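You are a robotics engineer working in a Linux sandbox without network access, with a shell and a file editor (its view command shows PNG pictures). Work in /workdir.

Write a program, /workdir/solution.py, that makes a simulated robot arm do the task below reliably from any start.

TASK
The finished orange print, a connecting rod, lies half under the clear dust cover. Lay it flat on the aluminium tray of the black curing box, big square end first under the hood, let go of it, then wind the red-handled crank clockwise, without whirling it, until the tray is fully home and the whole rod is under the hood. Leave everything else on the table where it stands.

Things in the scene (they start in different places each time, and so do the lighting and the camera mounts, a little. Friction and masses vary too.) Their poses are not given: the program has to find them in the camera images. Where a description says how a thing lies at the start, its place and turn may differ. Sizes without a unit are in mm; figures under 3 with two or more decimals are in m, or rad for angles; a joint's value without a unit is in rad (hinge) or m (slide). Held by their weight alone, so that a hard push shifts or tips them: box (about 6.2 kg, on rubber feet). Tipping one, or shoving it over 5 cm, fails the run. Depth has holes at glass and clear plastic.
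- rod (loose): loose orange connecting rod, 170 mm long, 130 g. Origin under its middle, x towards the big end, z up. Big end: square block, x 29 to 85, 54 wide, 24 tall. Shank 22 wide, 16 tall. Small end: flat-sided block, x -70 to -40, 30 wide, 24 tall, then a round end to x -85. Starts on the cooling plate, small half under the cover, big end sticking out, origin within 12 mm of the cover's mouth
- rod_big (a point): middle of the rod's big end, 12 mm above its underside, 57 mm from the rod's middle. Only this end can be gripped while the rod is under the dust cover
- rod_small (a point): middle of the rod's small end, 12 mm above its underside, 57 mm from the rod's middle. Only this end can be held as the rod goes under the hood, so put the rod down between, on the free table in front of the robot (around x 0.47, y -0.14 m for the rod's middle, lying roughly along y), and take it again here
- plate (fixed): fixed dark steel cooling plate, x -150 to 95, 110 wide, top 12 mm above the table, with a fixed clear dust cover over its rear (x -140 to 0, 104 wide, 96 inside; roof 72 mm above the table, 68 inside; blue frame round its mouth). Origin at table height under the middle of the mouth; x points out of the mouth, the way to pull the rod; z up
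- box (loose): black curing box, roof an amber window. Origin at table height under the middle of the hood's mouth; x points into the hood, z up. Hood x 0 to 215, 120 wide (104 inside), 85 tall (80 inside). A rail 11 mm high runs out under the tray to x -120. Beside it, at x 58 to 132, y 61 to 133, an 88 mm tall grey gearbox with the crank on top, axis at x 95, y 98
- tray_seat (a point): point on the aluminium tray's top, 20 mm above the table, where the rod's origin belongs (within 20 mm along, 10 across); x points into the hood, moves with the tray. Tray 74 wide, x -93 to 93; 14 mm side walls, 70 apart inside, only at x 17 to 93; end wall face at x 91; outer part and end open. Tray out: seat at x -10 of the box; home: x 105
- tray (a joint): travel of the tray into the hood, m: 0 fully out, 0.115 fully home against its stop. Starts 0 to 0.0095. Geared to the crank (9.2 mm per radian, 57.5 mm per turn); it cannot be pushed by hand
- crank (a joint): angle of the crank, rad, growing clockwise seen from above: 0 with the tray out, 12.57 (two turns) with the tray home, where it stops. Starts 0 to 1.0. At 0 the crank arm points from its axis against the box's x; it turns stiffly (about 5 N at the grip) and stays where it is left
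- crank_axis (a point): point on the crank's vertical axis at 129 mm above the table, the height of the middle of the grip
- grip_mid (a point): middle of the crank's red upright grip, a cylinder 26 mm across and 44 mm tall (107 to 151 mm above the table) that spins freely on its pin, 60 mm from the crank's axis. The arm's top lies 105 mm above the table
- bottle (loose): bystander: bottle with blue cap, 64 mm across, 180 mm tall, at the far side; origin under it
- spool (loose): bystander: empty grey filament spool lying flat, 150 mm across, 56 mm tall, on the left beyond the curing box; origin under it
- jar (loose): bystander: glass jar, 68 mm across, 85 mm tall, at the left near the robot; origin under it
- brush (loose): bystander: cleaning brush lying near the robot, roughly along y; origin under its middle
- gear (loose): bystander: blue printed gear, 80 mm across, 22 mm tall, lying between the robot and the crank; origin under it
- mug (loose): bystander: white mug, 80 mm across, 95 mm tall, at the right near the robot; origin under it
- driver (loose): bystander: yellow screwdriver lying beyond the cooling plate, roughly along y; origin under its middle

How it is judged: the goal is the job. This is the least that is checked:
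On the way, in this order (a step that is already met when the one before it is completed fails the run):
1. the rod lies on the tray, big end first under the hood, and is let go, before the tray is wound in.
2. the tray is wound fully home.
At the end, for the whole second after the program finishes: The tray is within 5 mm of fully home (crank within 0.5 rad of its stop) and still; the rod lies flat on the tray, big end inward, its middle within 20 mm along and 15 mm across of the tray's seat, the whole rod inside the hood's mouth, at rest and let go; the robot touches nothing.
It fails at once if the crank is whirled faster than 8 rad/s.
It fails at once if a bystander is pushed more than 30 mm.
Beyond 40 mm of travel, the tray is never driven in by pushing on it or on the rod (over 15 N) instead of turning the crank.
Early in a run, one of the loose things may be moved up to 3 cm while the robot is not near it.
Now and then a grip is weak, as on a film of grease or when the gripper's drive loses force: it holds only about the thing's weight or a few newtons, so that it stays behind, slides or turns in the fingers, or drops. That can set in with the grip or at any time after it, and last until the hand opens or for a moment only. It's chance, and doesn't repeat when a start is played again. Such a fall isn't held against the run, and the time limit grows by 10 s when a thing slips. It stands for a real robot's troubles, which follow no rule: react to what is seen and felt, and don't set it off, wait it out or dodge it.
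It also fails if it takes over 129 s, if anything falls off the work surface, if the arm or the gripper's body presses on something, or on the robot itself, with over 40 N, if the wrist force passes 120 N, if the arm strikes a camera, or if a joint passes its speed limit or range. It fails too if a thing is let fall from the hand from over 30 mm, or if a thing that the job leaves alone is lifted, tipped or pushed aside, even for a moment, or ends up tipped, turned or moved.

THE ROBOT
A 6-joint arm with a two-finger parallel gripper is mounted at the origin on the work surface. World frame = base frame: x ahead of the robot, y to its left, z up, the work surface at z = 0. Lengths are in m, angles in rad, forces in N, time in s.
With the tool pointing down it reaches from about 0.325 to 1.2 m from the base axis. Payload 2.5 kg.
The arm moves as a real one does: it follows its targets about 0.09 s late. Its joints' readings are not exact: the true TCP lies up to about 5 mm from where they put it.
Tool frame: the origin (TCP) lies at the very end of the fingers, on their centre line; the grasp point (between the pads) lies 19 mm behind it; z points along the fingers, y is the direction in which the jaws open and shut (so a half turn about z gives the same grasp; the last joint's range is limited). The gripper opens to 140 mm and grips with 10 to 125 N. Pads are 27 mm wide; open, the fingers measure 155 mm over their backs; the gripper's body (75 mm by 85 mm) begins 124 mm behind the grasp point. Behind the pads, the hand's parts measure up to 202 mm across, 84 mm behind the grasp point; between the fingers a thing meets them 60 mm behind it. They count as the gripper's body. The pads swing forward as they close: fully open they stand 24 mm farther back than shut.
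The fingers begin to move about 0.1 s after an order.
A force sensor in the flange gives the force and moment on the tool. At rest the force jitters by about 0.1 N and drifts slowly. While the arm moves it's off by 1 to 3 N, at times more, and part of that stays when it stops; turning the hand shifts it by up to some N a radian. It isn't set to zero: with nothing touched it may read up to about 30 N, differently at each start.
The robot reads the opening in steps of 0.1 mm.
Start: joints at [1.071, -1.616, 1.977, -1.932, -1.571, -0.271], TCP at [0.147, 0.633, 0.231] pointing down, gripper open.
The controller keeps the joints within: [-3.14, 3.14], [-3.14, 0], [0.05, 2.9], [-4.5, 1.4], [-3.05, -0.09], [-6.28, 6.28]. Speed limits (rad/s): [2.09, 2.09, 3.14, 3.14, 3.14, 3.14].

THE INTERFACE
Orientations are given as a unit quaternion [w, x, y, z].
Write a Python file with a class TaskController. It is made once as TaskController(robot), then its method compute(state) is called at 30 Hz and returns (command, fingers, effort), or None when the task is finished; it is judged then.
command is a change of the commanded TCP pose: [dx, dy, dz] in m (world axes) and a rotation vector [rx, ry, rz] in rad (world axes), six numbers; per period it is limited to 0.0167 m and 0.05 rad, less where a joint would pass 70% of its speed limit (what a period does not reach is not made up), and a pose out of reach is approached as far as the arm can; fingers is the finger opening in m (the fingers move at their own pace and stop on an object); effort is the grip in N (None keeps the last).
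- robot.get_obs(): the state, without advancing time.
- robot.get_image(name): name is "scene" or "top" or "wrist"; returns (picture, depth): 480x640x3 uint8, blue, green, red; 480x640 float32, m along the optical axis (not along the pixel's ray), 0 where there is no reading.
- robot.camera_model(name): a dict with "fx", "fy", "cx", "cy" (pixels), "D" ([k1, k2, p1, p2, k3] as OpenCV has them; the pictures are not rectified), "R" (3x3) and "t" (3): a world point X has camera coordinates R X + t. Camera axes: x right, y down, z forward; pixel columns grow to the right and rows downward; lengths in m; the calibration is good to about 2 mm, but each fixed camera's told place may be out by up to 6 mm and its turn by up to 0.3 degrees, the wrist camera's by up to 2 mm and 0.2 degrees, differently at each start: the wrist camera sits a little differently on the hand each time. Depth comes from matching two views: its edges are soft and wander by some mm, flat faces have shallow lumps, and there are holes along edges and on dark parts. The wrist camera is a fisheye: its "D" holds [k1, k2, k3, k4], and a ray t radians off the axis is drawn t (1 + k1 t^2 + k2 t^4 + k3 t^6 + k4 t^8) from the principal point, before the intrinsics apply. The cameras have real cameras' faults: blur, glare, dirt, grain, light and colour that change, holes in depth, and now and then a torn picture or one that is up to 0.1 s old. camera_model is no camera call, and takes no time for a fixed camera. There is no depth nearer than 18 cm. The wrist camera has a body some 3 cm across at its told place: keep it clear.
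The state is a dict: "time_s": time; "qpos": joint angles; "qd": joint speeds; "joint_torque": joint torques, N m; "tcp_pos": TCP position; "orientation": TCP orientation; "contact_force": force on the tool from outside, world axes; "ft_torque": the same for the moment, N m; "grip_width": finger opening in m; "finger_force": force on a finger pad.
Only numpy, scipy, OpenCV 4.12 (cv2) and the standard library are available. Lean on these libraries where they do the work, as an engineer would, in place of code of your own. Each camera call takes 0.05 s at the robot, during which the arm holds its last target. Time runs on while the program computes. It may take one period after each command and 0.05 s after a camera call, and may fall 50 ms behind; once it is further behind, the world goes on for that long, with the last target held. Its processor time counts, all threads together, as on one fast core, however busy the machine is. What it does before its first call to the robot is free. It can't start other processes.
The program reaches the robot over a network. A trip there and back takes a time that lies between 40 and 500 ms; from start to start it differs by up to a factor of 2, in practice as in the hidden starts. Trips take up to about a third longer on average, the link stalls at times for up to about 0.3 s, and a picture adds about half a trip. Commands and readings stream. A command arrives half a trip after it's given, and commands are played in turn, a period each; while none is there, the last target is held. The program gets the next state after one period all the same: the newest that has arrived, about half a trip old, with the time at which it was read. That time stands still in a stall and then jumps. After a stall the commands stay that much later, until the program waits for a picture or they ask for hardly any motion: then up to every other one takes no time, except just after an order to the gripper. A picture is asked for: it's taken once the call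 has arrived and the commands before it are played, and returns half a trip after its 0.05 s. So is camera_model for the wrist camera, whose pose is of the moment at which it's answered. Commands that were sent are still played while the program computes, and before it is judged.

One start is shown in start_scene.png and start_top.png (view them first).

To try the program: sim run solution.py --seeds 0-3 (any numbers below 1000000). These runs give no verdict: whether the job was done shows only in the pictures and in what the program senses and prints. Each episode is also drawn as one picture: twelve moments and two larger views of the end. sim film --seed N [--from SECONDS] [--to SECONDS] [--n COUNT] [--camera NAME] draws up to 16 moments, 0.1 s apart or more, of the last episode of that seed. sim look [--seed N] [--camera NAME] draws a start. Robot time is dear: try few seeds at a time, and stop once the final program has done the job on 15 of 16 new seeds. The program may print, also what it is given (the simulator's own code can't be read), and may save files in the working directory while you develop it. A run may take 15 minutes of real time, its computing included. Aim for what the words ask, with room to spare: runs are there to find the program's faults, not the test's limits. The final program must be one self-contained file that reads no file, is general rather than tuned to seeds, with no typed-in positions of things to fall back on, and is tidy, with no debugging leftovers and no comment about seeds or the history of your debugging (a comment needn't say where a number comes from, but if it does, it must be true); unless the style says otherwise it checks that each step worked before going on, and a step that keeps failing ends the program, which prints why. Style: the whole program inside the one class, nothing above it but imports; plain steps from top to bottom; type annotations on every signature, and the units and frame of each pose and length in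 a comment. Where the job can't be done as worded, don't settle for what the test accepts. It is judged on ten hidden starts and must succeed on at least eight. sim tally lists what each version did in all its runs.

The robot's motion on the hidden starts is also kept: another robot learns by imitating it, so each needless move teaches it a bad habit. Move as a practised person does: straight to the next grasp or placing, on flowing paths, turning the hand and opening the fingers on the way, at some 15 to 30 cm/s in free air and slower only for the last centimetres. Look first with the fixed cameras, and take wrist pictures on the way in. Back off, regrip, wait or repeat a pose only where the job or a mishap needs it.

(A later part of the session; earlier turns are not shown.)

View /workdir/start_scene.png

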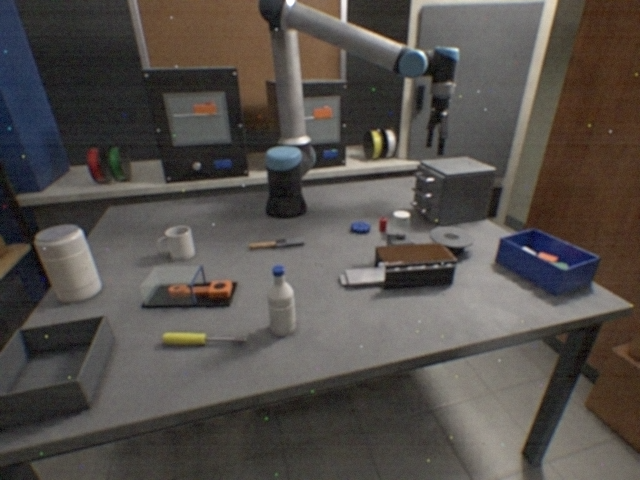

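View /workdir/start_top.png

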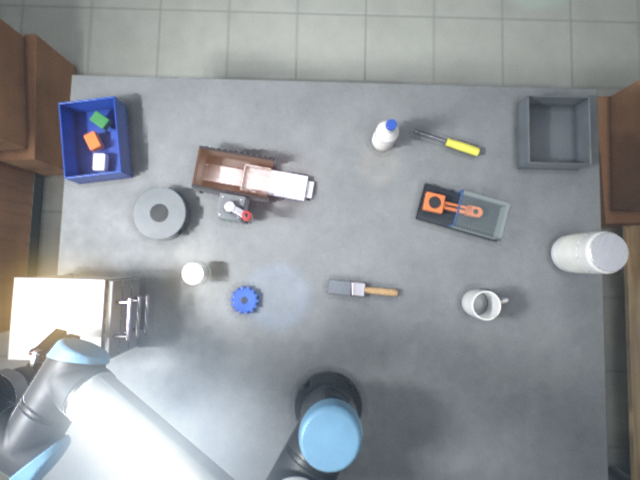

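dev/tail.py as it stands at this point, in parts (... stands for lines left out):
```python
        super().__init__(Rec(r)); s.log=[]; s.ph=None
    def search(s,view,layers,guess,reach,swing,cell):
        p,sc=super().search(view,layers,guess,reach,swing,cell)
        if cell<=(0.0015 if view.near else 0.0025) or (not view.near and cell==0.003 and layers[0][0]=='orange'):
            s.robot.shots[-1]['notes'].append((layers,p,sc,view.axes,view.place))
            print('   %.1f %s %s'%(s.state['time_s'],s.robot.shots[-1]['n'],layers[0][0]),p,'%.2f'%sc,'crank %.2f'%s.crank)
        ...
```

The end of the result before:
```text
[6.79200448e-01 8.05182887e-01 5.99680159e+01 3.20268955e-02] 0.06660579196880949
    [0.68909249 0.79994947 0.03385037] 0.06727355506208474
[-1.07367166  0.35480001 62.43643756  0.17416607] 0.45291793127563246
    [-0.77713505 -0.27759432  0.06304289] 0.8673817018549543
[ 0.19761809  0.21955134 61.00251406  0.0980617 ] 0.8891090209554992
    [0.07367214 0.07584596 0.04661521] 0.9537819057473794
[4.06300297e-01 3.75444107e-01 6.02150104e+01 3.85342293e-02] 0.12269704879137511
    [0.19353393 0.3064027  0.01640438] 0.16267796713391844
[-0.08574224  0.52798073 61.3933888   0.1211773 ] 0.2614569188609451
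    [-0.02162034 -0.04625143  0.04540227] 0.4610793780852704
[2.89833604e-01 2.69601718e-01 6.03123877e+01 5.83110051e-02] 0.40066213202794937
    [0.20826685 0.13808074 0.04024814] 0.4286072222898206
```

```bash
cd /workdir; cat > dev/tq.py <<'E'
import pickle,sys,numpy as np
from scipy.spatial.transform import Rotation as Ro
np.set_printoptions(precision=3,suppress=True,linewidth=200)
L=pickle.load(open(sys.argv[1],'rb'))['log'];a,b,n=map(float,sys.argv[2:5])
for st,t,ph,cr in L[::int(n)]:
    if a<st['time_s']<b:
        R=Ro.from_quat(st['orientation'],scalar_first=True).as_matrix()
        print('%.2f'%st['time_s'],ph[-18:],st['tcp_pos'],(st['contact_force']@R).round(1),st['ft_torque']@R,'%.1f %.1f'%(st['grip_width']*1e3,st['finger_force']))
E
python3 dev/tq.py data/r_1799220139564.pkl 11.3 16.8 3; python3 dev/tq.py data/r_1799220139876.pkl 11.3 16.2 3
```

```text
11.33 tray/take_rod/move [ 0.487 -0.177  0.079] [-2.1  1.4  0.1] [ 0.003 -0.038  0.032] 58.0 0.0
11.43 tray/take_rod/move [ 0.487 -0.178  0.066] [-3.4  0.7  1.9] [ 0.01  -0.035  0.03 ] 58.0 0.0
11.52 tray/take_rod/move [ 0.487 -0.178  0.053] [-3.4  1.4  1.5] [-0.003 -0.026  0.047] 58.0 0.0
11.62 tray/take_rod/move [ 0.487 -0.178  0.037] [-3.5  1.2  1.7] [-0.006 -0.047  0.041] 58.0 0.0
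11.73 tray/take_rod/move [ 0.487 -0.178  0.022] [-3.3  1.6  2.3] [-0.005 -0.041  0.037] 58.0 0.0
11.82 tray/take_rod/move [ 0.487 -0.178  0.013] [-2.9  1.3  1.8] [ 0.004 -0.028  0.024] 58.0 0.0
12.29 ray/take_rod/close [ 0.487 -0.178  0.003] [ -0.6  -5.  -11.3] [1.581 0.591 0.206] 29.6 9.4
12.39 put_on_tray/move [ 0.487 -0.178  0.004] [-3.7  2.1 -2.1] [-0.185 -0.154  0.052] 28.1 40.2
12.47 put_on_tray/move [ 0.487 -0.178  0.004] [-3.6  2.  -2.2] [-0.192 -0.161  0.047] 28.1 40.2
12.59 put_on_tray/move [ 0.487 -0.178  0.004] [-3.3  2.1 -2.2] [-0.204 -0.16   0.053] 28.1 40.2
12.69 put_on_tray/move [ 0.487 -0.178  0.004] [-3.3  1.6  1.5] [-0.11  -0.085  0.057] 28.1 39.8
12.78 put_on_tray/move [ 0.487 -0.178  0.005] [-3.   0.9  4.4] [ 0.007 -0.161  0.027] 28.1 39.7
12.88 put_on_tray/move [ 0.487 -0.178  0.012] [-3.1  1.7  4.8] [ 0.004 -0.171  0.037] 28.1 39.7
12.99 put_on_tray/move [ 0.487 -0.178  0.026] [-4.4  0.7  3.1] [ 0.148 -0.229  0.048] 28.1 39.7
13.08 put_on_tray/move [ 0.492 -0.175  0.036] [-2.9 -0.3  2.6] [ 0.237 -0.267  0.032] 28.1 39.7
13.18 put_on_tray/move [ 0.503 -0.168  0.041] [-2.9  0.2  2.4] [ 0.146 -0.229  0.027] 28.1 39.7
13.28 put_on_tray/move [ 0.519 -0.159  0.042] [-2.4  1.5  3.2] [ 0.02  -0.158  0.029] 28.1 39.7
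13.39 put_on_tray/move [ 0.537 -0.147  0.042] [-2.2  0.7  3.7] [-0.014 -0.151  0.035] 28.1 39.7
13.48 put_on_tray/move [ 0.553 -0.138  0.042] [-3.4  0.2  3.3] [ 0.005 -0.143  0.038] 28.1 39.7
13.59 put_on_tray/move [ 0.571 -0.126  0.042] [-3.8  0.6  3.9] [ 0.004 -0.172  0.037] 28.1 39.7
13.68 put_on_tray/move [ 0.587 -0.117  0.042] [-3.5  1.3  3.7] [-0.009 -0.154  0.028] 28.1 39.7
13.78 put_on_tray/move [ 0.604 -0.106  0.042] [-3.4  0.5  3.3] [-0.015 -0.159  0.019] 28.1 39.7
13.88 put_on_tray/move [ 0.621 -0.096  0.042] [-3.9  1.2  3.2] [ 0.01  -0.162  0.021] 28.1 39.8
13.99 put_on_tray/move [ 0.64  -0.084  0.042] [-3.4  1.7  3.3] [ 0.003 -0.153  0.052] 28.1 39.7
14.07 put_on_tray/move [ 0.654 -0.076  0.042] [-2.8  1.3  3.3] [ 0.021 -0.143  0.04 ] 28.1 39.8
14.18 put_on_tray/move [ 0.672 -0.064  0.042] [-3.8  2.7  2.5] [-0.019 -0.162  0.043] 28.1 39.8
14.29 put_on_tray/move [ 0.689 -0.054  0.042] [-2.   2.2  2.7] [-0.205 -0.084  0.034] 28.1 39.7
14.74 put_on_tray/move [ 0.703 -0.046  0.042] [-2.7  0.9  3.3] [ 0.002 -0.161  0.025] 28.1 39.7
14.85 put_on_tray/move [ 0.703 -0.046  0.042] [-2.6  0.9  3.4] [-0.008 -0.142  0.042] 28.1 39.7
14.94 put_on_tray/move [ 0.703 -0.046  0.042] [-2.6  1.   3.5] [-0.01  -0.172  0.034] 28.1 39.7
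15.05 put_on_tray/move [ 0.703 -0.045  0.042] [-3.1  0.5  3.4] [ 0.03  -0.252  0.034] 28.1 39.7
15.14 put_on_tray/move [ 0.703 -0.042  0.042] [-4.5  0.8  3. ] [ 0.034 -0.334  0.022] 28.1 39.7
15.25 put_on_tray/move [ 0.704 -0.032  0.041] [-3.9  1.4  3.8] [-0.035 -0.307  0.024] 28.1 39.7
15.35 put_on_tray/move [ 0.702 -0.018  0.04 ] [-3.8  2.1  3.1] [-0.051 -0.175  0.04 ] 28.1 39.7
15.44 put_on_tray/move [ 0.7   -0.005  0.039] [-3.5  1.6  2.7] [-0.021 -0.154  0.034] 28.1 39.7
15.55 put_on_tray/move [0.696 0.011 0.038] [-2.8  0.8  3.3] [-0.009 -0.179  0.036] 28.1 39.7
15.64 put_on_tray/move [0.693 0.024 0.038] [-3.   0.8  3.8] [ 0.    -0.113  0.032] 28.1 39.7
15.75 put_on_tray/move [0.69  0.038 0.036] [-1.2  1.3  3.6] [-0.01   0.029  0.031] 28.1 39.7
15.85 put_on_tray/move [0.688 0.045 0.032] [-1.9  1.   2.6] [-0.011  0.022  0.034] 28.1 39.7
15.94 ut_on_tray/release [0.688 0.047 0.028] [-3.   1.7  3. ] [-0.015 -0.108  0.038] 28.1 39.7
16.05 ut_on_tray/release [0.688 0.047 0.023] [-2.9  1.   3.1] [-0.    -0.118  0.05 ] 28.1 39.7
16.14 ut_on_tray/release [0.689 0.046 0.023] [ -1.6  -1.5 -15.7] [ 1.127  0.518 -0.08 ] 28.1 41.4
16.25 ut_on_tray/release [0.689 0.046 0.023] [ -1.5  -1.7 -15.2] [ 1.169  0.526 -0.074] 28.1 41.4
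16.35 check_tray/move [0.688 0.047 0.022] [-3.   1.1  1.7] [ 0.017 -0.024  0.029] 50.5 0.0
16.44 check_tray/move [0.688 0.047 0.022] [-3.   1.3  1.6] [-0.003 -0.028  0.03 ] 58.0 0.0
16.54 check_tray/move [0.688 0.047 0.022] [-3.   1.1  1.3] [-0.001 -0.029  0.048] 58.0 0.0
16.65 check_tray/move [0.688 0.047 0.022] [-2.9  1.3  1.7] [ 0.008 -0.019  0.043] 54.5 0.0
16.75 check_tray/move [0.688 0.047 0.024] [-2.5  1.1  2.5] [-0.016 -0.034  0.026] 54.1 0.0
11.33 tray/take_rod/move [ 0.459 -0.158  0.067] [ 4.1 -0.   6.3] [-0.087  0.13   0.051] 58.0 0.0
11.43 tray/take_rod/move [ 0.459 -0.158  0.052] [4.  0.9 7.4] [-0.095  0.14   0.032] 58.0 0.0
11.53 tray/take_rod/move [ 0.46  -0.159  0.037] [3.9 0.6 6.5] [-0.094  0.13   0.051] 58.0 0.0
11.63 tray/take_rod/move [ 0.459 -0.159  0.024] [3.7 0.5 6.1] [-0.078  0.123  0.037] 58.0 0.0
11.74 tray/take_rod/move [ 0.459 -0.159  0.013] [3.2 0.9 7.2] [-0.085  0.116  0.038] 58.0 0.0
12.18 ray/take_rod/close [ 0.459 -0.159  0.004] [4.3 0.9 6.7] [-0.093  0.14   0.035] 33.5 0.0
12.29 put_on_tray/move [ 0.46  -0.159  0.004] [4.1 0.9 3.5] [-0.191  0.084  0.061] 28.1 40.1
12.38 put_on_tray/move [ 0.46  -0.159  0.004] [4.3 1.  3.4] [-0.195  0.082  0.04 ] 28.1 40.1
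12.49 put_on_tray/move [ 0.46  -0.159  0.004] [4.1 1.1 3.3] [-0.191  0.076  0.052] 28.1 40.1
12.58 put_on_tray/move [ 0.46  -0.159  0.004] [4.2 1.1 6.5] [-0.18   0.086  0.058] 28.1 39.8
12.68 put_on_tray/move [ 0.459 -0.159  0.006] [4.2 0.4 9.2] [-0.083  0.04   0.053] 28.1 39.7
12.78 put_on_tray/move [ 0.459 -0.158  0.013] [4.4 0.5 9.2] [-0.119  0.033  0.046] 28.1 39.7
12.89 put_on_tray/move [ 0.46  -0.158  0.027] [ 3.1 -0.2  8.2] [-0.005 -0.084  0.043] 28.1 39.7
12.98 put_on_tray/move [ 0.463 -0.154  0.037] [ 2.5 -0.4  7. ] [ 0.049 -0.148  0.03 ] 28.1 39.7
13.08 put_on_tray/move [ 0.472 -0.144  0.042] [3.4 0.8 7. ] [ 0.002 -0.096  0.033] 28.1 39.7
13.19 put_on_tray/move [ 0.485 -0.129  0.043] [4.2 0.7 7.6] [-0.092  0.029  0.041] 28.1 39.7
13.28 put_on_tray/move [ 0.497 -0.115  0.043] [3.9 0.4 8.7] [-0.086  0.021  0.028] 28.1 39.7
13.38 put_on_tray/move [ 0.51  -0.1    0.043] [4.  1.  8.6] [-0.117  0.047  0.045] 28.1 39.7
13.49 put_on_tray/move [ 0.524 -0.083  0.043] [ 4.4 -0.1  8.3] [-0.092  0.044  0.048] 28.1 39.7
13.59 put_on_tray/move [ 0.537 -0.068  0.043] [4.7 1.4 8.6] [-0.14   0.124  0.032] 28.1 39.7
13.68 put_on_tray/move [ 0.547 -0.057  0.043] [5.6 2.  7.9] [-0.213  0.224  0.048] 28.1 39.7
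14.13 put_on_tray/move [ 0.554 -0.048  0.043] [4.5 0.6 7.9] [-0.076  0.058  0.042] 28.1 39.7
14.23 put_on_tray/move [ 0.554 -0.048  0.043] [4.4 0.5 7.6] [-0.079  0.057  0.045] 28.1 39.7
14.34 put_on_tray/move [ 0.554 -0.048  0.043] [4.2 0.4 7.8] [-0.089  0.032  0.037] 28.1 39.7
14.43 put_on_tray/move [ 0.555 -0.047  0.043] [3.3 0.9 8.3] [-0.102 -0.081  0.03 ] 28.1 39.7
14.53 put_on_tray/move [ 0.556 -0.042  0.042] [3.2 1.2 7.7] [-0.104 -0.144  0.043] 28.1 39.7
14.64 put_on_tray/move [ 0.559 -0.03   0.042] [3.3 1.3 8.5] [-0.113 -0.041  0.059] 28.1 39.7
14.73 put_on_tray/move [ 0.562 -0.017  0.041] [3.8 1.1 7.8] [-0.102  0.023  0.036] 28.1 39.7
14.83 put_on_tray/move [ 0.566 -0.003  0.04 ] [3.9 0.6 8.3] [-0.113  0.04   0.048] 28.1 39.7
14.93 put_on_tray/move [0.569 0.012 0.04 ] [4.2 1.1 8.3] [-0.1    0.049  0.049] 28.1 39.7
15.03 put_on_tray/move [0.573 0.027 0.039] [3.7 1.1 7.9] [-0.107  0.039  0.039] 28.1 39.7
15.14 put_on_tray/move [0.576 0.041 0.038] [5.2 0.3 7.8] [-0.096  0.2    0.033] 28.1 39.7
15.23 put_on_tray/move [0.578 0.048 0.035] [5.4 1.6 7.8] [-0.112  0.223  0.058] 28.1 39.7
15.34 ut_on_tray/release [0.579 0.051 0.03 ] [4.6 0.9 8.4] [-0.111  0.108  0.035] 28.1 39.7
15.43 ut_on_tray/release [0.579 0.051 0.025] [4.4 1.3 8.3] [-0.114  0.056  0.038] 28.1 39.7
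15.53 ut_on_tray/release [0.579 0.051 0.024] [ 3.9 -1.6 -9.8] [ 1.042  0.103 -0.083] 28.1 41.3
15.63 ut_on_tray/release [0.58  0.051 0.024] [ 4.1 -1.3 -8.9] [ 1.108  0.107 -0.091] 28.1 41.2
15.73 check_tray/move [0.579 0.051 0.023] [4.8 1.5 6.5] [-0.106  0.147  0.045] 48.4 0.0
15.84 check_tray/move [0.579 0.051 0.023] [4.8 1.3 6.8] [-0.122  0.147  0.062] 58.0 0.0
15.94 check_tray/move [0.579 0.051 0.023] [4.9 1.3 6.6] [-0.101  0.15   0.049] 58.0 0.0
16.04 check_tray/move [0.579 0.051 0.023] [4.5 1.5 6.9] [-0.135  0.144  0.053] 54.5 0.0
16.14 check_tray/move [0.579 0.051 0.025] [4.6 1.4 8. ] [-0.104  0.146  0.049] 54.1 0.0
```

```bash
cd /workdir; cat > dev/ed1.py <<'E'
import re
s=open('solution.py').read()
def sub(a,b,new):
    global s
    i=s.index(a);j=s.index(b,i);s=s[:i]+new+s[j:]
def rep(a,b):
    global s
    assert s.count(a)==1,(a,s.count(a));s=s.replace(a,b)
rep('''    LOOK_Z = 0.090  # fingertips above the table for a picture of the rod
''','''    RELEASE_GAP = 0.005  # fingertips above the surface on which the rod is let go
    LOOK_Z = 0.090  # fingertips above the rod's underside for a picture of it
''')
rep('''    FAST, NEAR''','''    STAND_OFF = -0.170  # m, box x of the hand when the held rod's big end is just short of the hood

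    FAST, NEAR''')
sub("    ROD_EFFORT, CRANK","\n    def __init__",'''    ROD_EFFORT, CRANK_EFFORT = 30.0, 20.0  # N: firm, yet slipping before the box is shoved far
    BUMP_LEVEL, BUMP_UPRIGHT = 14.0, 30.0  # N of unexpected force that stop a move
''')
rep('''        self.plate = np.zeros(4)''','''        self.unloaded = np.zeros(3)  # N, world: the force reading with nothing touched
        self.plate = np.zeros(4)''')
rep("self.crank = 0.0  # rad","self.box_checked = False  # whether the wrist camera has confirmed that pose\n        self.crank = 0.5  # rad")
rep("self.spot = np.zeros(4)  # pose of the rod for changing grip, world","self.spot: Optional[np.ndarray] = None  # pose of the rod for changing grip, world")
sub("    def job(","    # ------------------------------------------------------------------ geometry",'''    def job(self) -> Steps:
        rod = self.survey()
        yield from self.load_tray(rod)
        view = yield from self.wind_home()
        self.check_hood(view)
        print("Done: the tray is home with the rod under the hood.")

    def survey(self) -> np.ndarray:
        """Finds everything from above. Returns the rod's pose."""
        self.target = self.tcp()
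        self.camera("wrist")
        for _ in range(self.TRIES):
            view = self.look("top")
            rod = self.find_rod(view, self.PLATE_TOP)
            if rod is not None and self.fit_plate(view, rod) and self.find_box(view):
                return rod
        raise RuntimeError("the top camera does not show the rod, the plate and the box")

    def load_tray(self, rod: np.ndarray) -> Steps:
        """Brings the rod from its pose to the tray's seat, each time from where it is seen to lie."""
        # Rise clear of the cabinet at the start, and stay high until the crank is passed.
        way = self.at(rod, self.BIG_X) - self.target
        leave, via = self.target + 0.1 * way, self.target + 0.6 * way
        leave[2], via[2] = self.target[2] + 0.04, self.OVER_CRANK_Z + 0.04
        route = [(leave, self.FAST), (via, self.FAST)]

        for _ in range(2 * self.TRIES):
            rod, view = yield from self.look_at_rod(rod, route)
            route = []
            if self.on_plate(rod):
                rod = yield from self.pull_out(rod, view)
                continue
            rod, placed = yield from self.put_on_tray(rod)
            if placed:
                rod, seated = yield from self.check_tray(rod)
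                if seated:
                    return
        raise RuntimeError("the rod could not be laid on the tray")

    def look_at_rod(self, rod: np.ndarray, route: Path) -> Steps:
        """Goes by the route over the end to be gripped. Returns the rod's pose and the picture."""
        for _ in range(self.TRIES):
            big = self.on_plate(rod)
            end, width = (self.BIG_X, self.BIG_WIDTH) if big else (self.SMALL_X, self.SMALL_WIDTH)
            self.opening = width + self.CLEARANCE
            hover = self.at(rod, end, 0, self.LOOK_Z)
            yield from self.move(self.rise(hover[2] - 0.04) + route + [(hover, self.FAST)], settle=True)
            route = []

            view = self.look("wrist")
            if self.spot is None:
                self.spot = self.free_spot(view)
            seen = self.fit_rod(view, rod, end)
            if seen is None:
                seen = self.find_rod(view, 0.0, end)
            if seen is not None and self.on_plate(seen) == big:
                seen[2] = max(seen[2], self.support(self.at(seen, end)))
                return seen, view
            if seen is None:
                seen = self.find_rod(self.look("top"), 0.0)
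            if seen is not None:
                rod = seen
        raise RuntimeError("the rod cannot be found")

    def pull_out(self, rod: np.ndarray, view: SimpleNamespace) -> Steps:
        """Draws the rod out by its big end and lays it on the table. Returns where to expect it."""
        self.fit_plate(view, self.plate)
        middle = self.local(self.plate, rod)[0]  # m, x of the rod's middle in the plate frame
        grip_x = float(np.clip(0.042 - middle, self.BIG_X, 0.075))  # keeps the fingers off the cover
        if not (yield from self.take_rod(rod, grip_x, self.BIG_WIDTH)):
            return rod

        lifted = self.level(self.at(rod, grip_x), self.PLATE_TOP + self.TIP_GAP + 0.010)
        out = lifted + self.at(self.plate, max(self.ROD_HALF + 0.025 - middle, 0)) - self.plate
        down = self.at(self.spot, grip_x, 0, self.RELEASE_GAP)
        over = self.level(down, lifted[2])
        path = [(lifted, self.SLOW), (out, self.NEAR), (over, self.NEAR), (down, self.SLOW)]
        if not (yield from self.move(path, self.BIG_WIDTH)):
            return (yield from self.recover(grip_x))
        yield from self.release(self.BIG_WIDTH)
        return self.spot

    def put_on_tray(self, rod: np.ndarray) -> Steps:
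        """Lays the rod on the tray by its small end. Returns where to expect it, and if it got there."""
        if not (yield from self.take_rod(rod, self.SMALL_X, self.SMALL_WIDTH)):
            return rod, False

        # Pause short of the hood to see the tray, and the rod in the hand.
        front = self.at(self.box, self.STAND_OFF, 0, self.CARRY_Z + self.TIP_GAP)
        path = self.rise(front[2]) + [(front, self.NEAR)]
        arrived = yield from self.move(path, self.SMALL_WIDTH, settle=True)
        in_hand = self.check_hold(front) if arrived else None
        if in_hand is None:
            return (yield from self.recover(self.SMALL_X)), False

        goal = self.at(self.seat(), -0.003)  # a little short of the tray's end wall
        down = self.at(goal, -in_hand[0], -in_hand[1], self.RELEASE_GAP)
        over = self.level(down, front[2] - 0.004)
        lined_up = self.level(self.at(down, self.local(down, front)[0] + 0.015), front[2])
        path = [(lined_up, self.NEAR), (over, self.NEAR), (down, self.SLOW)]
        if not (yield from self.move(path, self.SMALL_WIDTH)):
            return (yield from self.recover(self.SMALL_X)), False
        yield from self.release(self.SMALL_WIDTH)
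        return goal, True

    def check_hold(self, hand: np.ndarray) -> Optional[np.ndarray]:
        """With the TCP at the pose hand, before the hood, looks at the tray and the held rod.

        Returns the rod's pose in the frame of hand, or None if it is not fit to go in.
        """
        expected = self.at(hand, -self.SMALL_X, 0, -self.TIP_GAP)
        for _ in range(self.TRIES - 1):
            view = self.look("wrist")
            rod = self.fit_rod(view, expected, self.BIG_X)
            if self.fit_box(view, self.box, 0.021, 0.04, mouth_only=True) and rod is not None:
                x, y, _, yaw = self.local(expected, rod)
                straight = abs(x) < 0.012 and abs(y) < 0.008 and abs(yaw) < 0.08
                return self.local(hand, rod) if straight and rod[2] > self.TRAY_TOP - 0.004 else None
        return None

    def check_tray(self, rod: np.ndarray) -> Steps:
        """On the way to the crank, looks at rod and crank. Returns the rod's pose and if it is seated."""
        lookout = self.at(self.box, -0.075, 0.035, self.OVER_CRANK_Z - 0.01)
        yield from self.move(self.rise(0.085) + [(lookout, self.FAST)], settle=True)
        for _ in range(self.TRIES - 1):
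            view = self.look("wrist")
            seen = self.fit_rod(view, rod, self.SMALL_X)
            if self.fit_box(view, self.box, 0.036, 0.1) and seen is not None:
                break
        else:
            print("The rod is not seen on the tray.")
            return rod, False

        crank_seen = self.fit_crank(view)
        x, y, z, yaw = self.local(self.seat(), seen)
        between_walls = abs(y + self.BIG_X * yaw) < 0.007
        if not (between_walls and -0.012 < x < 0.009 and abs(y) < 0.009 and abs(z) < 0.005):
            print(f"The rod lies {x * 1e3:.0f} mm along and {y * 1e3:.0f} mm across from its seat: again.")
            return seen, False
        if not crank_seen:
            yield from self.look_at_crank()
        return seen, True

    def wind_home(self) -> Steps:
        """Winds the crank to its stop, taking the grip again if it slips. Returns the last picture."""
        self.effort = self.CRANK_EFFORT
        for _ in range(self.TRIES + 1):
            grip = self.at(self.box, *self.AXIS, self.CRANK_Z)
            grip[:2] += self.CRANK_RADIUS * self.spoke(self.crank)
            path = [(self.level(grip, self.OVER_CRANK_Z), self.FAST), (self.at(grip, 0, 0, 0.015), self.NEAR),
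                    (grip, self.SLOW)]
            if (yield from self.move(path)) and (yield from self.close(self.GRIP_WIDTH)):
                yield from self.turn_crank()
            yield from self.release(self.GRIP_WIDTH)

            view = yield from self.look_at_crank()
            if self.crank > self.HOME - 0.12:
                return view
            print(f"The crank stands at {self.crank:.2f} rad: taking it again.")
        raise RuntimeError("the crank could not be wound home")

    def turn_crank(self) -> Steps:
        """Leads the held grip round until the stop is felt or the grip is lost.

        The crank holds the hand to its true circle, so a Kalman filter can find that circle's
        centre from the measured places. Unlike force feedback, this does not mind the link's delay.
        """
        angle, rate = self.crank, 0.0  # commanded: rad, rad/s
        centre = self.target[:2] - self.CRANK_RADIUS * self.spoke(angle)  # m, world: as commanded
        estimate, covariance = centre.copy(), np.eye(2) * 0.0015**2  # m, m^2
        give = 4e-5  # m/N between the TCP and the crank's pin
        last = self.HOME + 0.08  # rad: as far as the stop is felt for
        waited = 0.0  # s there
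        while waited < 0.5:
            reach = self.state["tcp_pos"][:2] - estimate
            self.crank = self.crank_angle(reach)
            outward, onward = self.spoke(self.crank), self.spoke(self.crank + np.pi / 2)
            force = (self.state["contact_force"] - self.unloaded)[:2]
            if abs(self.state["grip_width"] - self.GRIP_WIDTH) > 0.006:
                return
            at_stop = self.crank > self.HOME - 0.15 and -force @ onward > 12
            if at_stop or np.linalg.norm(force) > 45:
                yield from self.ease_off()
                return

            covariance += np.eye(2) * 0.001**2 * self.PERIOD
            gain = covariance @ outward / (outward @ covariance @ outward + 0.0005**2)
            estimate += gain * (np.linalg.norm(reach) + give * force @ outward - self.CRANK_RADIUS)
            covariance -= np.outer(gain, outward @ covariance)
            centre += np.clip(0.2 * (estimate - centre), -0.0005, 0.0005)

            braking = np.sqrt(2 * 4.0 * max(self.HOME - 0.05 - angle, 0))
            rate = min(rate + 6.0 * self.PERIOD, self.WIND_RATE, max(braking, 0.15))
            angle = min(angle + rate * self.PERIOD, last)
            waited += self.PERIOD * (angle == last)
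            radius = self.CRANK_RADIUS * (1 + 0.002 * rate**2)  # the lagging arm cuts inside its path
            yield self.command(np.r_[centre + radius * self.spoke(angle), self.target[2:]])

    def look_at_crank(self) -> Steps:
        """Rises to where the whole crank is in view and reads its angle. Returns the picture."""
        lookout = self.at(self.box, 0.015, self.AXIS[1], self.OVER_CRANK_Z + 0.02)
        yield from self.move(self.rise(self.OVER_CRANK_Z) + [(lookout, self.NEAR)], settle=True)
        for _ in range(self.TRIES):
            view = self.look("wrist")
            if self.fit_box(view, self.box, 0.036, 0.1) and self.fit_crank(view):
                return view
        raise RuntimeError("the crank cannot be seen")

    def check_hood(self, view: SimpleNamespace) -> None:
        """Makes sure, through the amber roof, that the rod has gone in with the tray."""
        rod, contrast = self.search(view, self.rod_model(), self.seat(), 0.03, 0.1, 0.002)
        if contrast < 0.08 or self.local(self.box, rod)[0] < self.ROD_HALF:
            raise RuntimeError("the tray is home, but the rod is not seen wholly under the hood")

    # ------------------------------------------------------------------ gripping

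    def take_rod(self, rod: np.ndarray, grip_x: float, width: float) -> Steps:
        """Grips the rod at grip_x (m, rod frame), where it is width (m) wide. Returns whether it holds."""
        grasp = self.at(rod, grip_x, 0, self.TIP_GAP)
        path = [(self.at(grasp, 0, 0, 0.045), self.NEAR), (self.at(grasp, 0, 0, 0.012), self.NEAR),
                (grasp, self.SLOW)]
        if (yield from self.move(path)):
            if grip_x < 0 and not self.box_checked:  # the box may have moved: look while the fingers close
                self.opening = 0.0
                yield self.command(self.target)
                self.find_box(self.look("top"))
            if (yield from self.close(width)):
                return True
        print("The rod was not gripped.")
        yield from self.release(width)
        return False

    def recover(self, grip_x: float) -> Steps:
        """After a slip or a bump, lays the rod down if it is still held. Returns where to expect it.

        grip_x (m, rod frame) is where it was gripped.
        """
        print(f"The rod slipped or met something at {self.state['time_s']:.1f} s.")
        rod = self.at(self.tcp(), -grip_x)
        rod[2] = self.support(rod)
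        for _ in range(round(0.3 / self.PERIOD)):  # empty fingers shut in this time
            yield self.command(self.target)
        width = self.state["grip_width"]
        if width < 0.012:
            return self.at(rod, -0.02)

        # On the plate or well onto the tray it can be laid down; otherwise take it to the free spot.
        hand = self.tcp()
        if self.on_plate(rod):
            rod[2] = self.PLATE_TOP
        elif self.support(hand) < self.TRAY_TOP:
            rod = self.spot
            hand = self.level(self.at(rod, grip_x), hand[2])
        path = [(hand, self.NEAR), (self.level(hand, rod[2] + self.RELEASE_GAP), self.SLOW)]
        if self.local(self.box, self.tcp())[0] > self.STAND_OFF + 0.02 and rod is self.spot:
            path.insert(0, (self.at(self.box, self.STAND_OFF, 0, hand[2]), self.NEAR))
        yield from self.move(path)
        yield from self.release(width)
        return rod

    def close(self, width: float) -> Steps:
        """Closes the fingers. Returns whether they stopped on something width (m) wide."""
        self.opening = 0.0
        for _ in range(round(2.0 / self.PERIOD)):
            before = self.state
            yield self.command(self.target)
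            now = self.state["grip_width"]
            if now < width - 0.005:
                return False
            stopped = self.state["time_s"] > before["time_s"] and abs(now - before["grip_width"]) < 0.0003
            if stopped and now < width + 0.004:
                return True
        return False

    def release(self, width: float) -> Steps:
        """Opens the fingers clear of a thing width (m) wide."""
        self.opening = width + self.CLEARANCE
        for _ in range(round(2.0 / self.PERIOD)):
            yield self.command(self.target)
            if self.state["grip_width"] > width + 0.005:
                return
        raise RuntimeError("the fingers do not open")

    # ------------------------------------------------------------------ moving

    def move(self, path: Path, holding: Optional[float] = None, settle: bool = False) -> Steps:
        """Flows along a path, rounding its corners.

        Returns False on a bump, or when the thing of width holding (m) has slipped.
        settle lets the lagging arm come to rest for a picture.
        """
        times, corners = [0.0], [self.target]
        for pose, speed in path:
            leg = pose + [0, 0, self.table_z, 0] - corners[-1]
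            leg[3] = self.wrap(leg[3])
            times.append(times[-1] + max(np.linalg.norm(leg[:3]) / speed, abs(leg[3]) / self.TURN_RATE))
            corners.append(corners[-1] + leg)
        window = np.hanning(13)[1:-1]
        ticks = np.arange(2 - len(window), times[-1] / self.PERIOD + len(window) + 2 * settle) * self.PERIOD
        poses = np.column_stack([np.convolve(np.interp(ticks, times, axis), window / window.sum(), "valid")
                                 for axis in np.transpose(corners)])

        limits = self.load() + [self.BUMP_LEVEL, self.BUMP_UPRIGHT]
        for pose in poses:
            yield self.command(pose)
            if np.any(self.load() > limits):
                print(f"Felt {np.linalg.norm(self.load()):.0f} N at {self.state['time_s']:.1f} s.")
                yield from self.ease_off()
                return False
            if holding is not None and abs(self.state["grip_width"] - holding) > 0.005:
                return False
        return True

    def ease_off(self) -> Steps:
        """Takes the target back to where the hand was when it met something."""
        back = np.r_[self.state["tcp_pos"], self.target[3]]
        count = int(np.linalg.norm(back - self.target) / 0.006) + 2
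        for pose in np.linspace(self.target, back, count + 1)[1:]:
            yield self.command(pose)

    def rise(self, z: float) -> Path:
        """The leg straight up to z (m above the table); none if the hand is already that high."""
        return [(self.level(self.target, z), self.NEAR)] if self.target[2] - self.table_z < z else []

    def command(self, pose: np.ndarray) -> Command:
        """The command that takes the target to pose (world, z as the robot reports it)."""
        step, self.target = pose - self.target, pose
        return [*step[:3], 0.0, 0.0, step[3]], self.opening, self.effort

    def tcp(self) -> np.ndarray:
        """The measured TCP pose, world."""
        x_axis = self.tool_axes()[:, 0]
        return np.r_[self.state["tcp_pos"] - [0, 0, self.table_z], np.arctan2(x_axis[1], x_axis[0])]

    def tool_axes(self) -> np.ndarray:
        """The measured tool axes as columns, world."""
        return Rotation.from_quat(self.state["orientation"], scalar_first=True).as_matrix()

    def load(self) -> np.ndarray:
        """The size of the level and of the upright force on the tool, N."""
        force = self.state["contact_force"] - self.unloaded
        return np.array([np.hypot(*force[:2]), abs(force[2])])

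''')
rep('''    Layer = tuple''','''    Path = list[tuple[np.ndarray, float]]  # legs: TCP pose (world), speed towards it (m/s)
    Layer = tuple''')
rep('''    def local(self''','''    @staticmethod
    def level(pose: np.ndarray, z: float) -> np.ndarray:
        """The pose at another height z (m above the table)."""
        return np.r_[pose[:2], z, pose[3]]

    def local(self''')
sub("    def grip_pose(","    def on_plate",'''    def support(self, pose: np.ndarray) -> float:
        """The height (m) of the surface under a world pose: tray, plate or table."""
        x, y = self.local(self.seat(), pose)[:2]
        if abs(x) < 0.093 and abs(y) < 0.037:
            return self.TRAY_TOP
        x, y = self.local(self.plate, pose)[:2]
        return self.PLATE_TOP if x < self.PLATE_FRONT and abs(y) < 0.055 else 0.0

''')
sub("    def free_spot(","    # ------------------------------------------------------------------ seeing",'''    def free_spot(self, view: SimpleNamespace) -> np.ndarray:
        """The rod pose nearest the regrip area that leaves room for the rod and the open fingers."""
        yaw = self.plate[3] + self.wrap(self.box[3] - self.plate[3]) / 2
        points = view.points[(view.points[:, 2] > 0.006) & (view.points[:, 2] < 0.08), :2]
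        x, y = ((points - self.plate[:2]) @ self.turn(self.plate[3])).T
        loose = cKDTree(points[(x > self.PLATE_FRONT + 0.035) | (np.abs(y) > 0.07)])
        plate = cKDTree([self.at(self.plate, self.PLATE_FRONT, y)[:2] for y in np.linspace(-0.055, 0.055, 12)])

        shifts = np.mgrid[-0.06:0.061:0.01, -0.06:0.061:0.01].reshape(2, -1).T
        spine = np.outer(np.linspace(self.SMALL_X, self.BIG_X, 7), self.turn(yaw)[:, 0])
        spines = self.REGRIP_AREA + shifts[:, None] + spine  # m, world: candidate, point, xy
        room, plate_room = (things.query(spines)[0].min(axis=1) for things in (loose, plate))
        cost = (np.linalg.norm(shifts, axis=1) + 1.5 * np.maximum(0.09 - room, 0)
                + 5 * np.maximum(0.062 - room, 0) + 5 * np.maximum(0.050 - plate_room, 0))
        return np.r_[self.REGRIP_AREA + shifts[np.argmin(cost)], 0.0, yaw]

''')
rep('''                state = self.robot.get_obs()
                tool = Rotation.from_quat(state["orientation"], scalar_first=True).as_matrix()
                axes, place = tool.T @ axes, tool.T @ (place - state["tcp_pos"])''','''                tool = self.tool_axes()
                axes, place = tool.T @ axes, tool.T @ (place - self.state["tcp_pos"])''')
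sub("    def look(","    def plan(",'''    def look(self, name: str) -> SimpleNamespace:
        """Takes a picture. Returns its cue images, its points and its camera's pose (m, world)."""
        picture, depth = self.robot.get_image(name)
        self.state = self.robot.get_obs()
        camera, near = self.camera(name), name == "wrist"
        axes, told = camera.axes, camera.place
        if near:
            axes, told = self.tool_axes() @ axes, self.state["tcp_pos"] + self.tool_axes() @ told

        # Level the camera on the table top, which takes out its errors of height and tilt.
        depth = cv2.medianBlur(depth, 3)
        valid = (depth[::4, ::4] > 0) & (np.linalg.norm(camera.rays[::4, ::4], axis=2) < 2.0)
        cloud = (camera.rays[::4, ::4] * depth[::4, ::4, None])[valid]  # m, camera frame
        place = told.copy()
        for band in (0.018, 0.007, 0.005):
            points = cloud @ axes.T
            table = points[np.abs(points[:, 2] + place[2]) < band]
            if len(table) > 500:
                a, b, z = np.linalg.lstsq(np.c_[table[:, :2], np.ones(len(table))], table[:, 2], rcond=None)[0]
                axes, place[2] = Rotation.from_rotvec([-b, a, 0]).as_matrix() @ axes, -z
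        points = cloud @ axes.T + place
        if near:
            self.table_z = float(told[2] - place[2])
        if near or not self.unloaded.any():
            self.unloaded = self.state["contact_force"].copy()

        # Colours are taken relative to the grey table, which takes out the light's colour and strength.
        table = picture[::4, ::4][valid][np.abs(points[:, 2]) < 0.007]
        grey = np.median(table if len(table) else picture[::4, ::4].reshape(-1, 3), axis=0) + 1
        blue, green, red = cv2.split(picture / grey.astype(np.float32))
        total = blue + green + red + 0.4
        height = depth * (camera.rays @ axes[2].astype(np.float32)) + float(place[2])
        cues = {
            "orange": np.clip(((red - green) / total - 0.03) / 0.15, 0, 1),
            "amber": np.clip((red - blue) / total / 0.15, 0, 1),
            "red": np.clip(((red - green - np.maximum(green - blue, 0)) / total - 0.05) / 0.12, 0, 1),
            "blue": np.clip((blue - red) / total / 0.15, 0, 1),
            "light": 2 * np.log(total),
            "hole": (depth == 0).astype(np.float32),
            "height": np.where(depth > 0, height, -1),  # m above the table
        }
        return SimpleNamespace(camera=camera, near=near, axes=axes, place=place, points=points, cues=cues)

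''')
rep("def find_rod(self, view: SimpleNamespace, z: float) ->","def find_rod(self, view: SimpleNamespace, z: float, end: float = BIG_X) ->")
rep('''anywhere in the picture."""
        mask''','''anywhere in the picture: see fit_rod."""
        mask''')
rep("key=lambda fit: fit[1])[0]) if found","key=lambda fit: fit[1])[0], end) if found")
sub("    def fit_rod(","    def fit_plate",'''    def fit_rod(self, view: SimpleNamespace, guess: np.ndarray, end: float) -> Optional[np.ndarray]:
        """The pose of the rod near a guessed pose; z is its underside's at x = end (m, rod frame)."""
        rod, contrast = self.search(view, self.rod_model(), guess, 0.045, 0.3, 0.003)
        if view.near:
            heights = self.plan(view, "height", self.at(rod, end - 0.011, -0.011, self.ROD_TOP), (12, 12), 0.002)
            heights = heights[(heights > 0.018) & (heights < 0.08)]
            if len(heights) > 40:  # slide the pose along the line of sight to the measured height
                sight = rod[:3] + [0, 0, self.ROD_TOP] - view.place
                rod[:3] += sight * (np.median(heights) - self.ROD_TOP - rod[2]) / sight[2]
            rod, contrast = self.search(view, self.rod_model(), rod, 0.007, 0.06, 0.001)
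        return rod if contrast > 0.16 else None

''')
sub("    def box_model(","    def find_box",'''    def box_model(self, mouth_only: bool = False) -> list[Layer]:
        """Roof, rim, gearbox, hub and tray; with mouth_only, what is seen from low before the hood."""
        length = 50 if mouth_only else 200  # mm of the roof
        roof = self.outline((0, 50, 0, -50), (4, -52, length, -52), (length, 52, 4, 52))
        layers = [("amber", 0.085, roof)]
        if not mouth_only:
            rim = self.outline((4, -60, 212, -60), (215, -58, 215, 58),
                               (132, 64, 132, 131), (130, 133, 60, 133), (58, 131, 58, 64))
            layers += [("hole", 0.085, roof), ("height", 0.086, rim), ("height", 0.106, self.outline((95, 98, 15)))]
        end = (self.SEAT_OUT + self.TRAVEL_PER_RAD * self.crank) * 1000 - 93  # mm, the tray's outer end
        if end < -20:
            tray = self.outline((end, -37, -5, -37), (-5, 37, end, 37), (end, 37, end, -37))
            layers += [("height", self.TRAY_TOP + 0.002, tray), ("light", self.TRAY_TOP, tray)]
        return layers

''')
s=s[:s.index("    def fit_box(")]+'''    def fit_box(self, view: SimpleNamespace, guess: np.ndarray, reach: float, swing: float,
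                mouth_only: bool = False) -> bool:
        """Updates the box's pose from within reach (m) and swing (rad) of a guess. Returns whether seen."""
        layers = self.box_model(mouth_only)
        box, _ = self.search(view, layers, guess, reach, swing, 0.003)
        box, contrast = self.search(view, layers, box, 0.004, 0.03, 0.001 if view.near else 0.002)
        if contrast < 0.13:
            return False
        self.box, self.box_checked = box, view.near
        return True

    def fit_crank(self, view: SimpleNamespace) -> bool:
        """Updates the crank's angle from its red grip. Returns whether that was seen on its circle."""
        axis = self.at(self.box, *self.AXIS)
        layers = [("red", self.GRIP_TOP, self.outline((0, 0, 13), (0, 0, -6)))]
        grip, _ = self.search(view, layers, axis, 0.07, 0.0, 0.002)
        grip, contrast = self.search(view, layers, grip, 0.004, 0.0, 0.001)
        spoke = (grip - axis)[:2]
        if contrast < 0.1 or abs(np.linalg.norm(spoke) - self.CRANK_RADIUS) > (0.005 if view.near else 0.01):
            return False
        self.crank = self.crank_angle(spoke)
        return True
'''
rep('''        self.note("plate", view, layers, plate, score)
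''','')
open('solution.py','w').write(s)
E
python3 dev/ed1.py; sed -i "s/if cell<=(0.0015 if view.near else 0.0025) or (not view.near and cell==0.003 and layers\[0\]\[0\]=='orange'):/if (cell<=(0.0015 if view.near else 0.0025) and reach<.06) or reach==.03 or (not view.near and cell==0.003 and layers[0][0]=='orange'):/" dev/tail.py; sh dev/go.sh 0-3
```

```text
seed 0: ran (27.82 s, 0.12 s of it while the program computed)
  peaks (forces smoothed over 0.04 s; joint_speed as a share of its limit): {'wrist_N': 21.87, 'joint_speed': 0.37}
  printed:
       0.5 top orange [ 0.5262 -0.2968  0.012   1.6994] 0.42 crank 0.50
       0.5 top blue [ 0.5321 -0.2944  0.      1.7549] 0.38 crank 0.50
       0.5 top amber [0.5925 0.1336 0.     1.3264] 0.29 crank 0.50
       0.5 top red [0.4674 0.2219 0.     1.3264] 0.35 crank 0.50
       4.8 wrist orange [ 0.5265 -0.3021  0.0126  1.7057] 0.29 crank 0.85
       4.8 wrist blue [ 0.5331 -0.3014  0.      1.7716] 0.40 crank 0.85
       10.4 wrist orange [ 0.4704 -0.1019  0.0002  1.5377] 0.33 crank 0.85
       11.8 top amber [0.596  0.1161 0.     1.3293] 0.33 crank 0.85
       11.8 top red [0.4706 0.2044 0.     1.3293] 0.35 crank 0.85
       13.8 wrist orange [0.5697 0.0073 0.0391 1.3331] 0.41 crank 0.85
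       13.8 wrist amber [0.5949 0.1146 0.     1.3286] 0.34 crank 0.85
       17.0 wrist orange [0.5937 0.109  0.0205 1.3336] 0.26 crank 0.85
       17.0 wrist amber [0.5951 0.1143 0.     1.3298] 0.43 crank 0.85
       17.0 wrist red [0.4699 0.2029 0.     1.3298] 0.35 crank 0.85
       26.4 wrist amber [0.594  0.1154 0.     1.3268] 0.36 crank 12.58
       26.4 wrist red [0.5079 0.1743 0.     1.3268] 0.54 crank 12.58
       26.4 wrist orange [0.6184 0.2141 0.02   1.3295] 0.26 crank 12.56
    Done: the tray is home with the rod under the hood.
    /workdir/data/r_1799220381497.pkl crank 12.562317326748287
seed 1: ran (28.64 s, 0.07 s of it while the program computed)
  peaks (forces smoothed over 0.04 s; joint_speed as a share of its limit): {'wrist_N': 21.1, 'joint_speed': 0.39}
  printed:
       0.5 top orange [ 0.492  -0.3278  0.012   1.5672] 0.42 crank 0.50
       0.5 top blue [ 0.4863 -0.3266  0.      1.5769] 0.28 crank 0.50
       0.5 top amber [0.6415 0.1299 0.     1.7907] 0.35 crank 0.50
       0.5 top red [0.5187 0.142  0.     1.7907] 0.30 crank 0.50
       4.9 wrist orange [ 0.4962 -0.336   0.0125  1.5733] 0.40 crank 0.33
       4.9 wrist blue [ 0.4896 -0.337   0.      1.5694] 0.32 crank 0.33
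       10.6 wrist orange [ 0.499  -0.1216  0.0002  1.697 ] 0.46 crank 0.33
       12.0 top amber [0.665  0.1205 0.     1.7969] 0.34 crank 0.33
       12.0 top red [0.5433 0.1318 0.     1.7969] 0.27 crank 0.33
       14.7 wrist orange [0.6887 0.0108 0.0395 1.7896] 0.51 crank 0.31
       14.7 wrist amber [0.6707 0.1147 0.     1.796 ] 0.40 crank 0.31
       17.8 wrist orange [0.6737 0.1044 0.0204 1.7842] 0.35 crank 0.31
       17.8 wrist amber [0.671  0.1143 0.     1.7949] 0.44 crank 0.31
       17.8 wrist red [0.5483 0.126  0.     1.7949] 0.45 crank 0.31
       27.2 wrist amber [0.6699 0.114  0.     1.7929] 0.39 crank 12.58
       27.2 wrist red [0.5665 0.128  0.     1.7929] 0.54 crank 12.58
       27.2 wrist orange [0.6478 0.2134 0.02   1.7838] 0.34 crank 12.56
    Done: the tray is home with the rod under the hood.
    /workdir/data/r_1799220382640.pkl crank 12.561719289308598
seed 2: ran (64.68 s, 0.22 s of it while the program computed)
  peaks (forces smoothed over 0.04 s; joint_speed as a share of its limit): {'wrist_N': 31.24, 'joint_speed': 0.38}
  printed:
       0.4 top orange [ 0.5123 -0.4089  0.012   1.2126] 0.36 crank 0.50
       0.4 top blue [ 0.514  -0.4049  0.      1.2452] 0.47 crank 0.50
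       0.4 top amber [0.5906 0.1405 0.     1.3671] 0.33 crank 0.50
       0.4 top red [0.4778 0.2053 0.     1.3671] 0.30 crank 0.50
       5.2 wrist orange [ 0.5118 -0.4124  0.0125  1.2163] 0.35 crank 0.44
       5.2 wrist blue [ 0.5143 -0.4108  0.      1.2632] 0.39 crank 0.44
       11.4 wrist orange [ 0.5    -0.1414  0.0001  1.3069] 0.40 crank 0.44
       12.8 top amber [0.6058 0.1518 0.     1.365 ] 0.33 crank 0.44
       12.8 top red [0.4929 0.2159 0.     1.365 ] 0.29 crank 0.44
       15.2 wrist orange [0.5826 0.0417 0.0391 1.3653] 0.38 crank 0.43
       15.2 wrist amber [0.6117 0.1721 0.     1.3618] 0.25 crank 0.43
       18.5 wrist orange [0.6119 0.1628 0.0226 1.3495] 0.34 crank 0.43
       18.5 wrist amber [0.6063 0.1474 0.     1.3626] 0.38 crank 0.43
       18.5 wrist red [0.4949 0.2128 0.     1.3626] 0.50 crank 0.43
    The rod lies 22 mm along and -2 mm across from its seat: again.
       19.6 wrist orange [0.6119 0.163  0.0229 1.36  ] 0.30 crank 0.43
       22.8 wrist orange [0.5823 0.0367 0.0482 1.3615] 0.38 crank 0.43
       22.8 wrist amber [0.6106 0.1674 0.     1.3643] 0.22 crank 0.43
       26.0 wrist orange [0.6103 0.1582 0.0227 1.3556] 0.28 crank 0.43
       26.0 wrist amber [0.6054 0.1474 0.     1.3629] 0.35 crank 0.43
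       26.0 wrist red [0.4937 0.2127 0.     1.3629] 0.51 crank 0.43
    The rod lies 18 mm along and -3 mm across from its seat: again.
       27.0 wrist orange [0.6111 0.1585 0.0228 1.3651] 0.32 crank 0.43
       30.2 wrist orange [0.5815 0.0367 0.0481 1.3628] 0.38 crank 0.43
       30.2 wrist amber [0.6104 0.1672 0.     1.3687] 0.23 crank 0.43
       33.5 wrist orange [0.611  0.158  0.0226 1.3611] 0.29 crank 0.43
       33.5 wrist amber [0.606  0.1473 0.     1.3619] 0.33 crank 0.43
       33.5 wrist red [0.4944 0.2127 0.     1.3619] 0.51 crank 0.43
    The rod lies 18 mm along and -3 mm across from its seat: again.
       34.4 wrist orange [0.6112 0.1583 0.0228 1.3702] 0.32 crank 0.43
       37.7 wrist orange [0.5819 0.0365 0.0481 1.3612] 0.38 crank 0.43
       37.7 wrist amber [0.6106 0.1671 0.     1.3645] 0.23 crank 0.43
       40.9 wrist orange [0.6112 0.1579 0.0227 1.3566] 0.29 crank 0.43
       40.9 wrist amber [0.606  0.1473 0.     1.3618] 0.34 crank 0.43
       40.9 wrist red [0.4945 0.2127 0.     1.3618] 0.52 crank 0.43
    The rod lies 18 mm along and -3 mm across from its seat: again.
       41.9 wrist orange [0.6113 0.1581 0.0228 1.3663] 0.32 crank 0.43
       45.1 wrist orange [0.5819 0.0366 0.048  1.3606] 0.38 crank 0.43
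       45.1 wrist amber [0.6106 0.1671 0.     1.3634] 0.23 crank 0.43
       48.3 wrist orange [0.6114 0.158  0.0227 1.3553] 0.29 crank 0.43
       48.3 wrist amber [0.6064 0.1475 0.     1.3628] 0.36 crank 0.43
       48.3 wrist red [0.4946 0.2127 0.     1.3628] 0.52 crank 0.43
    The rod lies 17 mm along and -3 mm across from its seat: again.
       49.3 wrist orange [0.6112 0.1582 0.0228 1.3656] 0.32 crank 0.43
       52.5 wrist orange [0.5824 0.0367 0.0481 1.3615] 0.38 crank 0.43
       52.5 wrist amber [0.6105 0.1676 0.     1.3665] 0.21 crank 0.43
       55.8 wrist orange [0.6115 0.1585 0.0227 1.358 ] 0.29 crank 0.43
       55.8 wrist amber [0.6063 0.1473 0.     1.3627] 0.34 crank 0.43
       55.8 wrist red [0.4947 0.2127 0.     1.3627] 0.52 crank 0.43
    The rod lies 18 mm along and -3 mm across from its seat: again.
       56.7 wrist orange [0.6113 0.1588 0.0231 1.3683] 0.32 crank 0.43
       60.0 wrist orange [0.5823 0.0365 0.0479 1.361 ] 0.38 crank 0.43
       60.0 wrist amber [0.6106 0.1672 0.     1.3646] 0.23 crank 0.43
       63.2 wrist orange [0.6117 0.158  0.0225 1.3563] 0.28 crank 0.43
       63.2 wrist amber [0.6064 0.1474 0.     1.3625] 0.35 crank 0.43
       63.2 wrist red [0.4947 0.2128 0.     1.3625] 0.52 crank 0.43
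    The rod lies 17 mm along and -3 mm across from its seat: again.
    Stopped at 62.8 s: the rod could not be laid on the tray
    /workdir/data/r_1799220417770.pkl crank 0.42945173700839767
seed 3: ran (29.41 s, 0.12 s of it while the program computed)
  peaks (forces smoothed over 0.04 s; joint_speed as a share of its limit): {'wrist_N': 21.96, 'joint_speed': 0.38}
  printed:
       0.5 top orange [ 0.5055 -0.3709  0.012   1.3039] 0.41 crank 0.50
       0.5 top blue [ 0.4983 -0.3706  0.      1.3017] 0.49 crank 0.50
       0.5 top amber [0.6044 0.061  0.     1.6052] 0.33 crank 0.50
       0.5 top red [0.4808 0.0965 0.     1.6052] 0.32 crank 0.50
       5.1 wrist orange [ 0.5078 -0.3755  0.0126  1.3027] 0.34 crank 0.41
       5.1 wrist blue [ 0.5006 -0.3769  0.      1.2938] 0.51 crank 0.41
       11.3 wrist orange [ 0.4698 -0.141   0.0001  1.4496] 0.45 crank 0.41
       12.8 top amber [0.6259 0.053  0.     1.6102] 0.31 crank 0.41
       12.8 top red [0.5009 0.0885 0.     1.6102] 0.29 crank 0.41
       15.2 wrist orange [ 0.6301 -0.0594  0.0398  1.611 ] 0.49 crank 0.44
       15.2 wrist amber [0.6291 0.0509 0.     1.6085] 0.37 crank 0.44
       18.4 wrist orange [0.6298 0.0414 0.0205 1.6023] 0.35 crank 0.44
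       18.4 wrist amber [0.6294 0.0504 0.     1.6082] 0.42 crank 0.44
       18.4 wrist red [0.5055 0.0865 0.     1.6082] 0.48 crank 0.44
       27.9 wrist amber [0.6278 0.0504 0.     1.6072] 0.40 crank 12.58
       27.9 wrist red [0.5293 0.0829 0.     1.6072] 0.55 crank 12.58
       27.9 wrist orange [0.6239 0.1524 0.02   1.6134] 0.34 crank 12.55
    Done: the tray is home with the rod under the hood.
    /workdir/data/r_1799220379996.pkl crank 12.552472179049992
seed 0 drawn, picture: /workdir/pics/film_16_0.png
seed 1 drawn, picture: /workdir/pics/film_16_1.png
seed 2 drawn, picture: /workdir/pics/film_16_2.png
seed 3 drawn, picture: /workdir/pics/film_16_3.png
4 run
```

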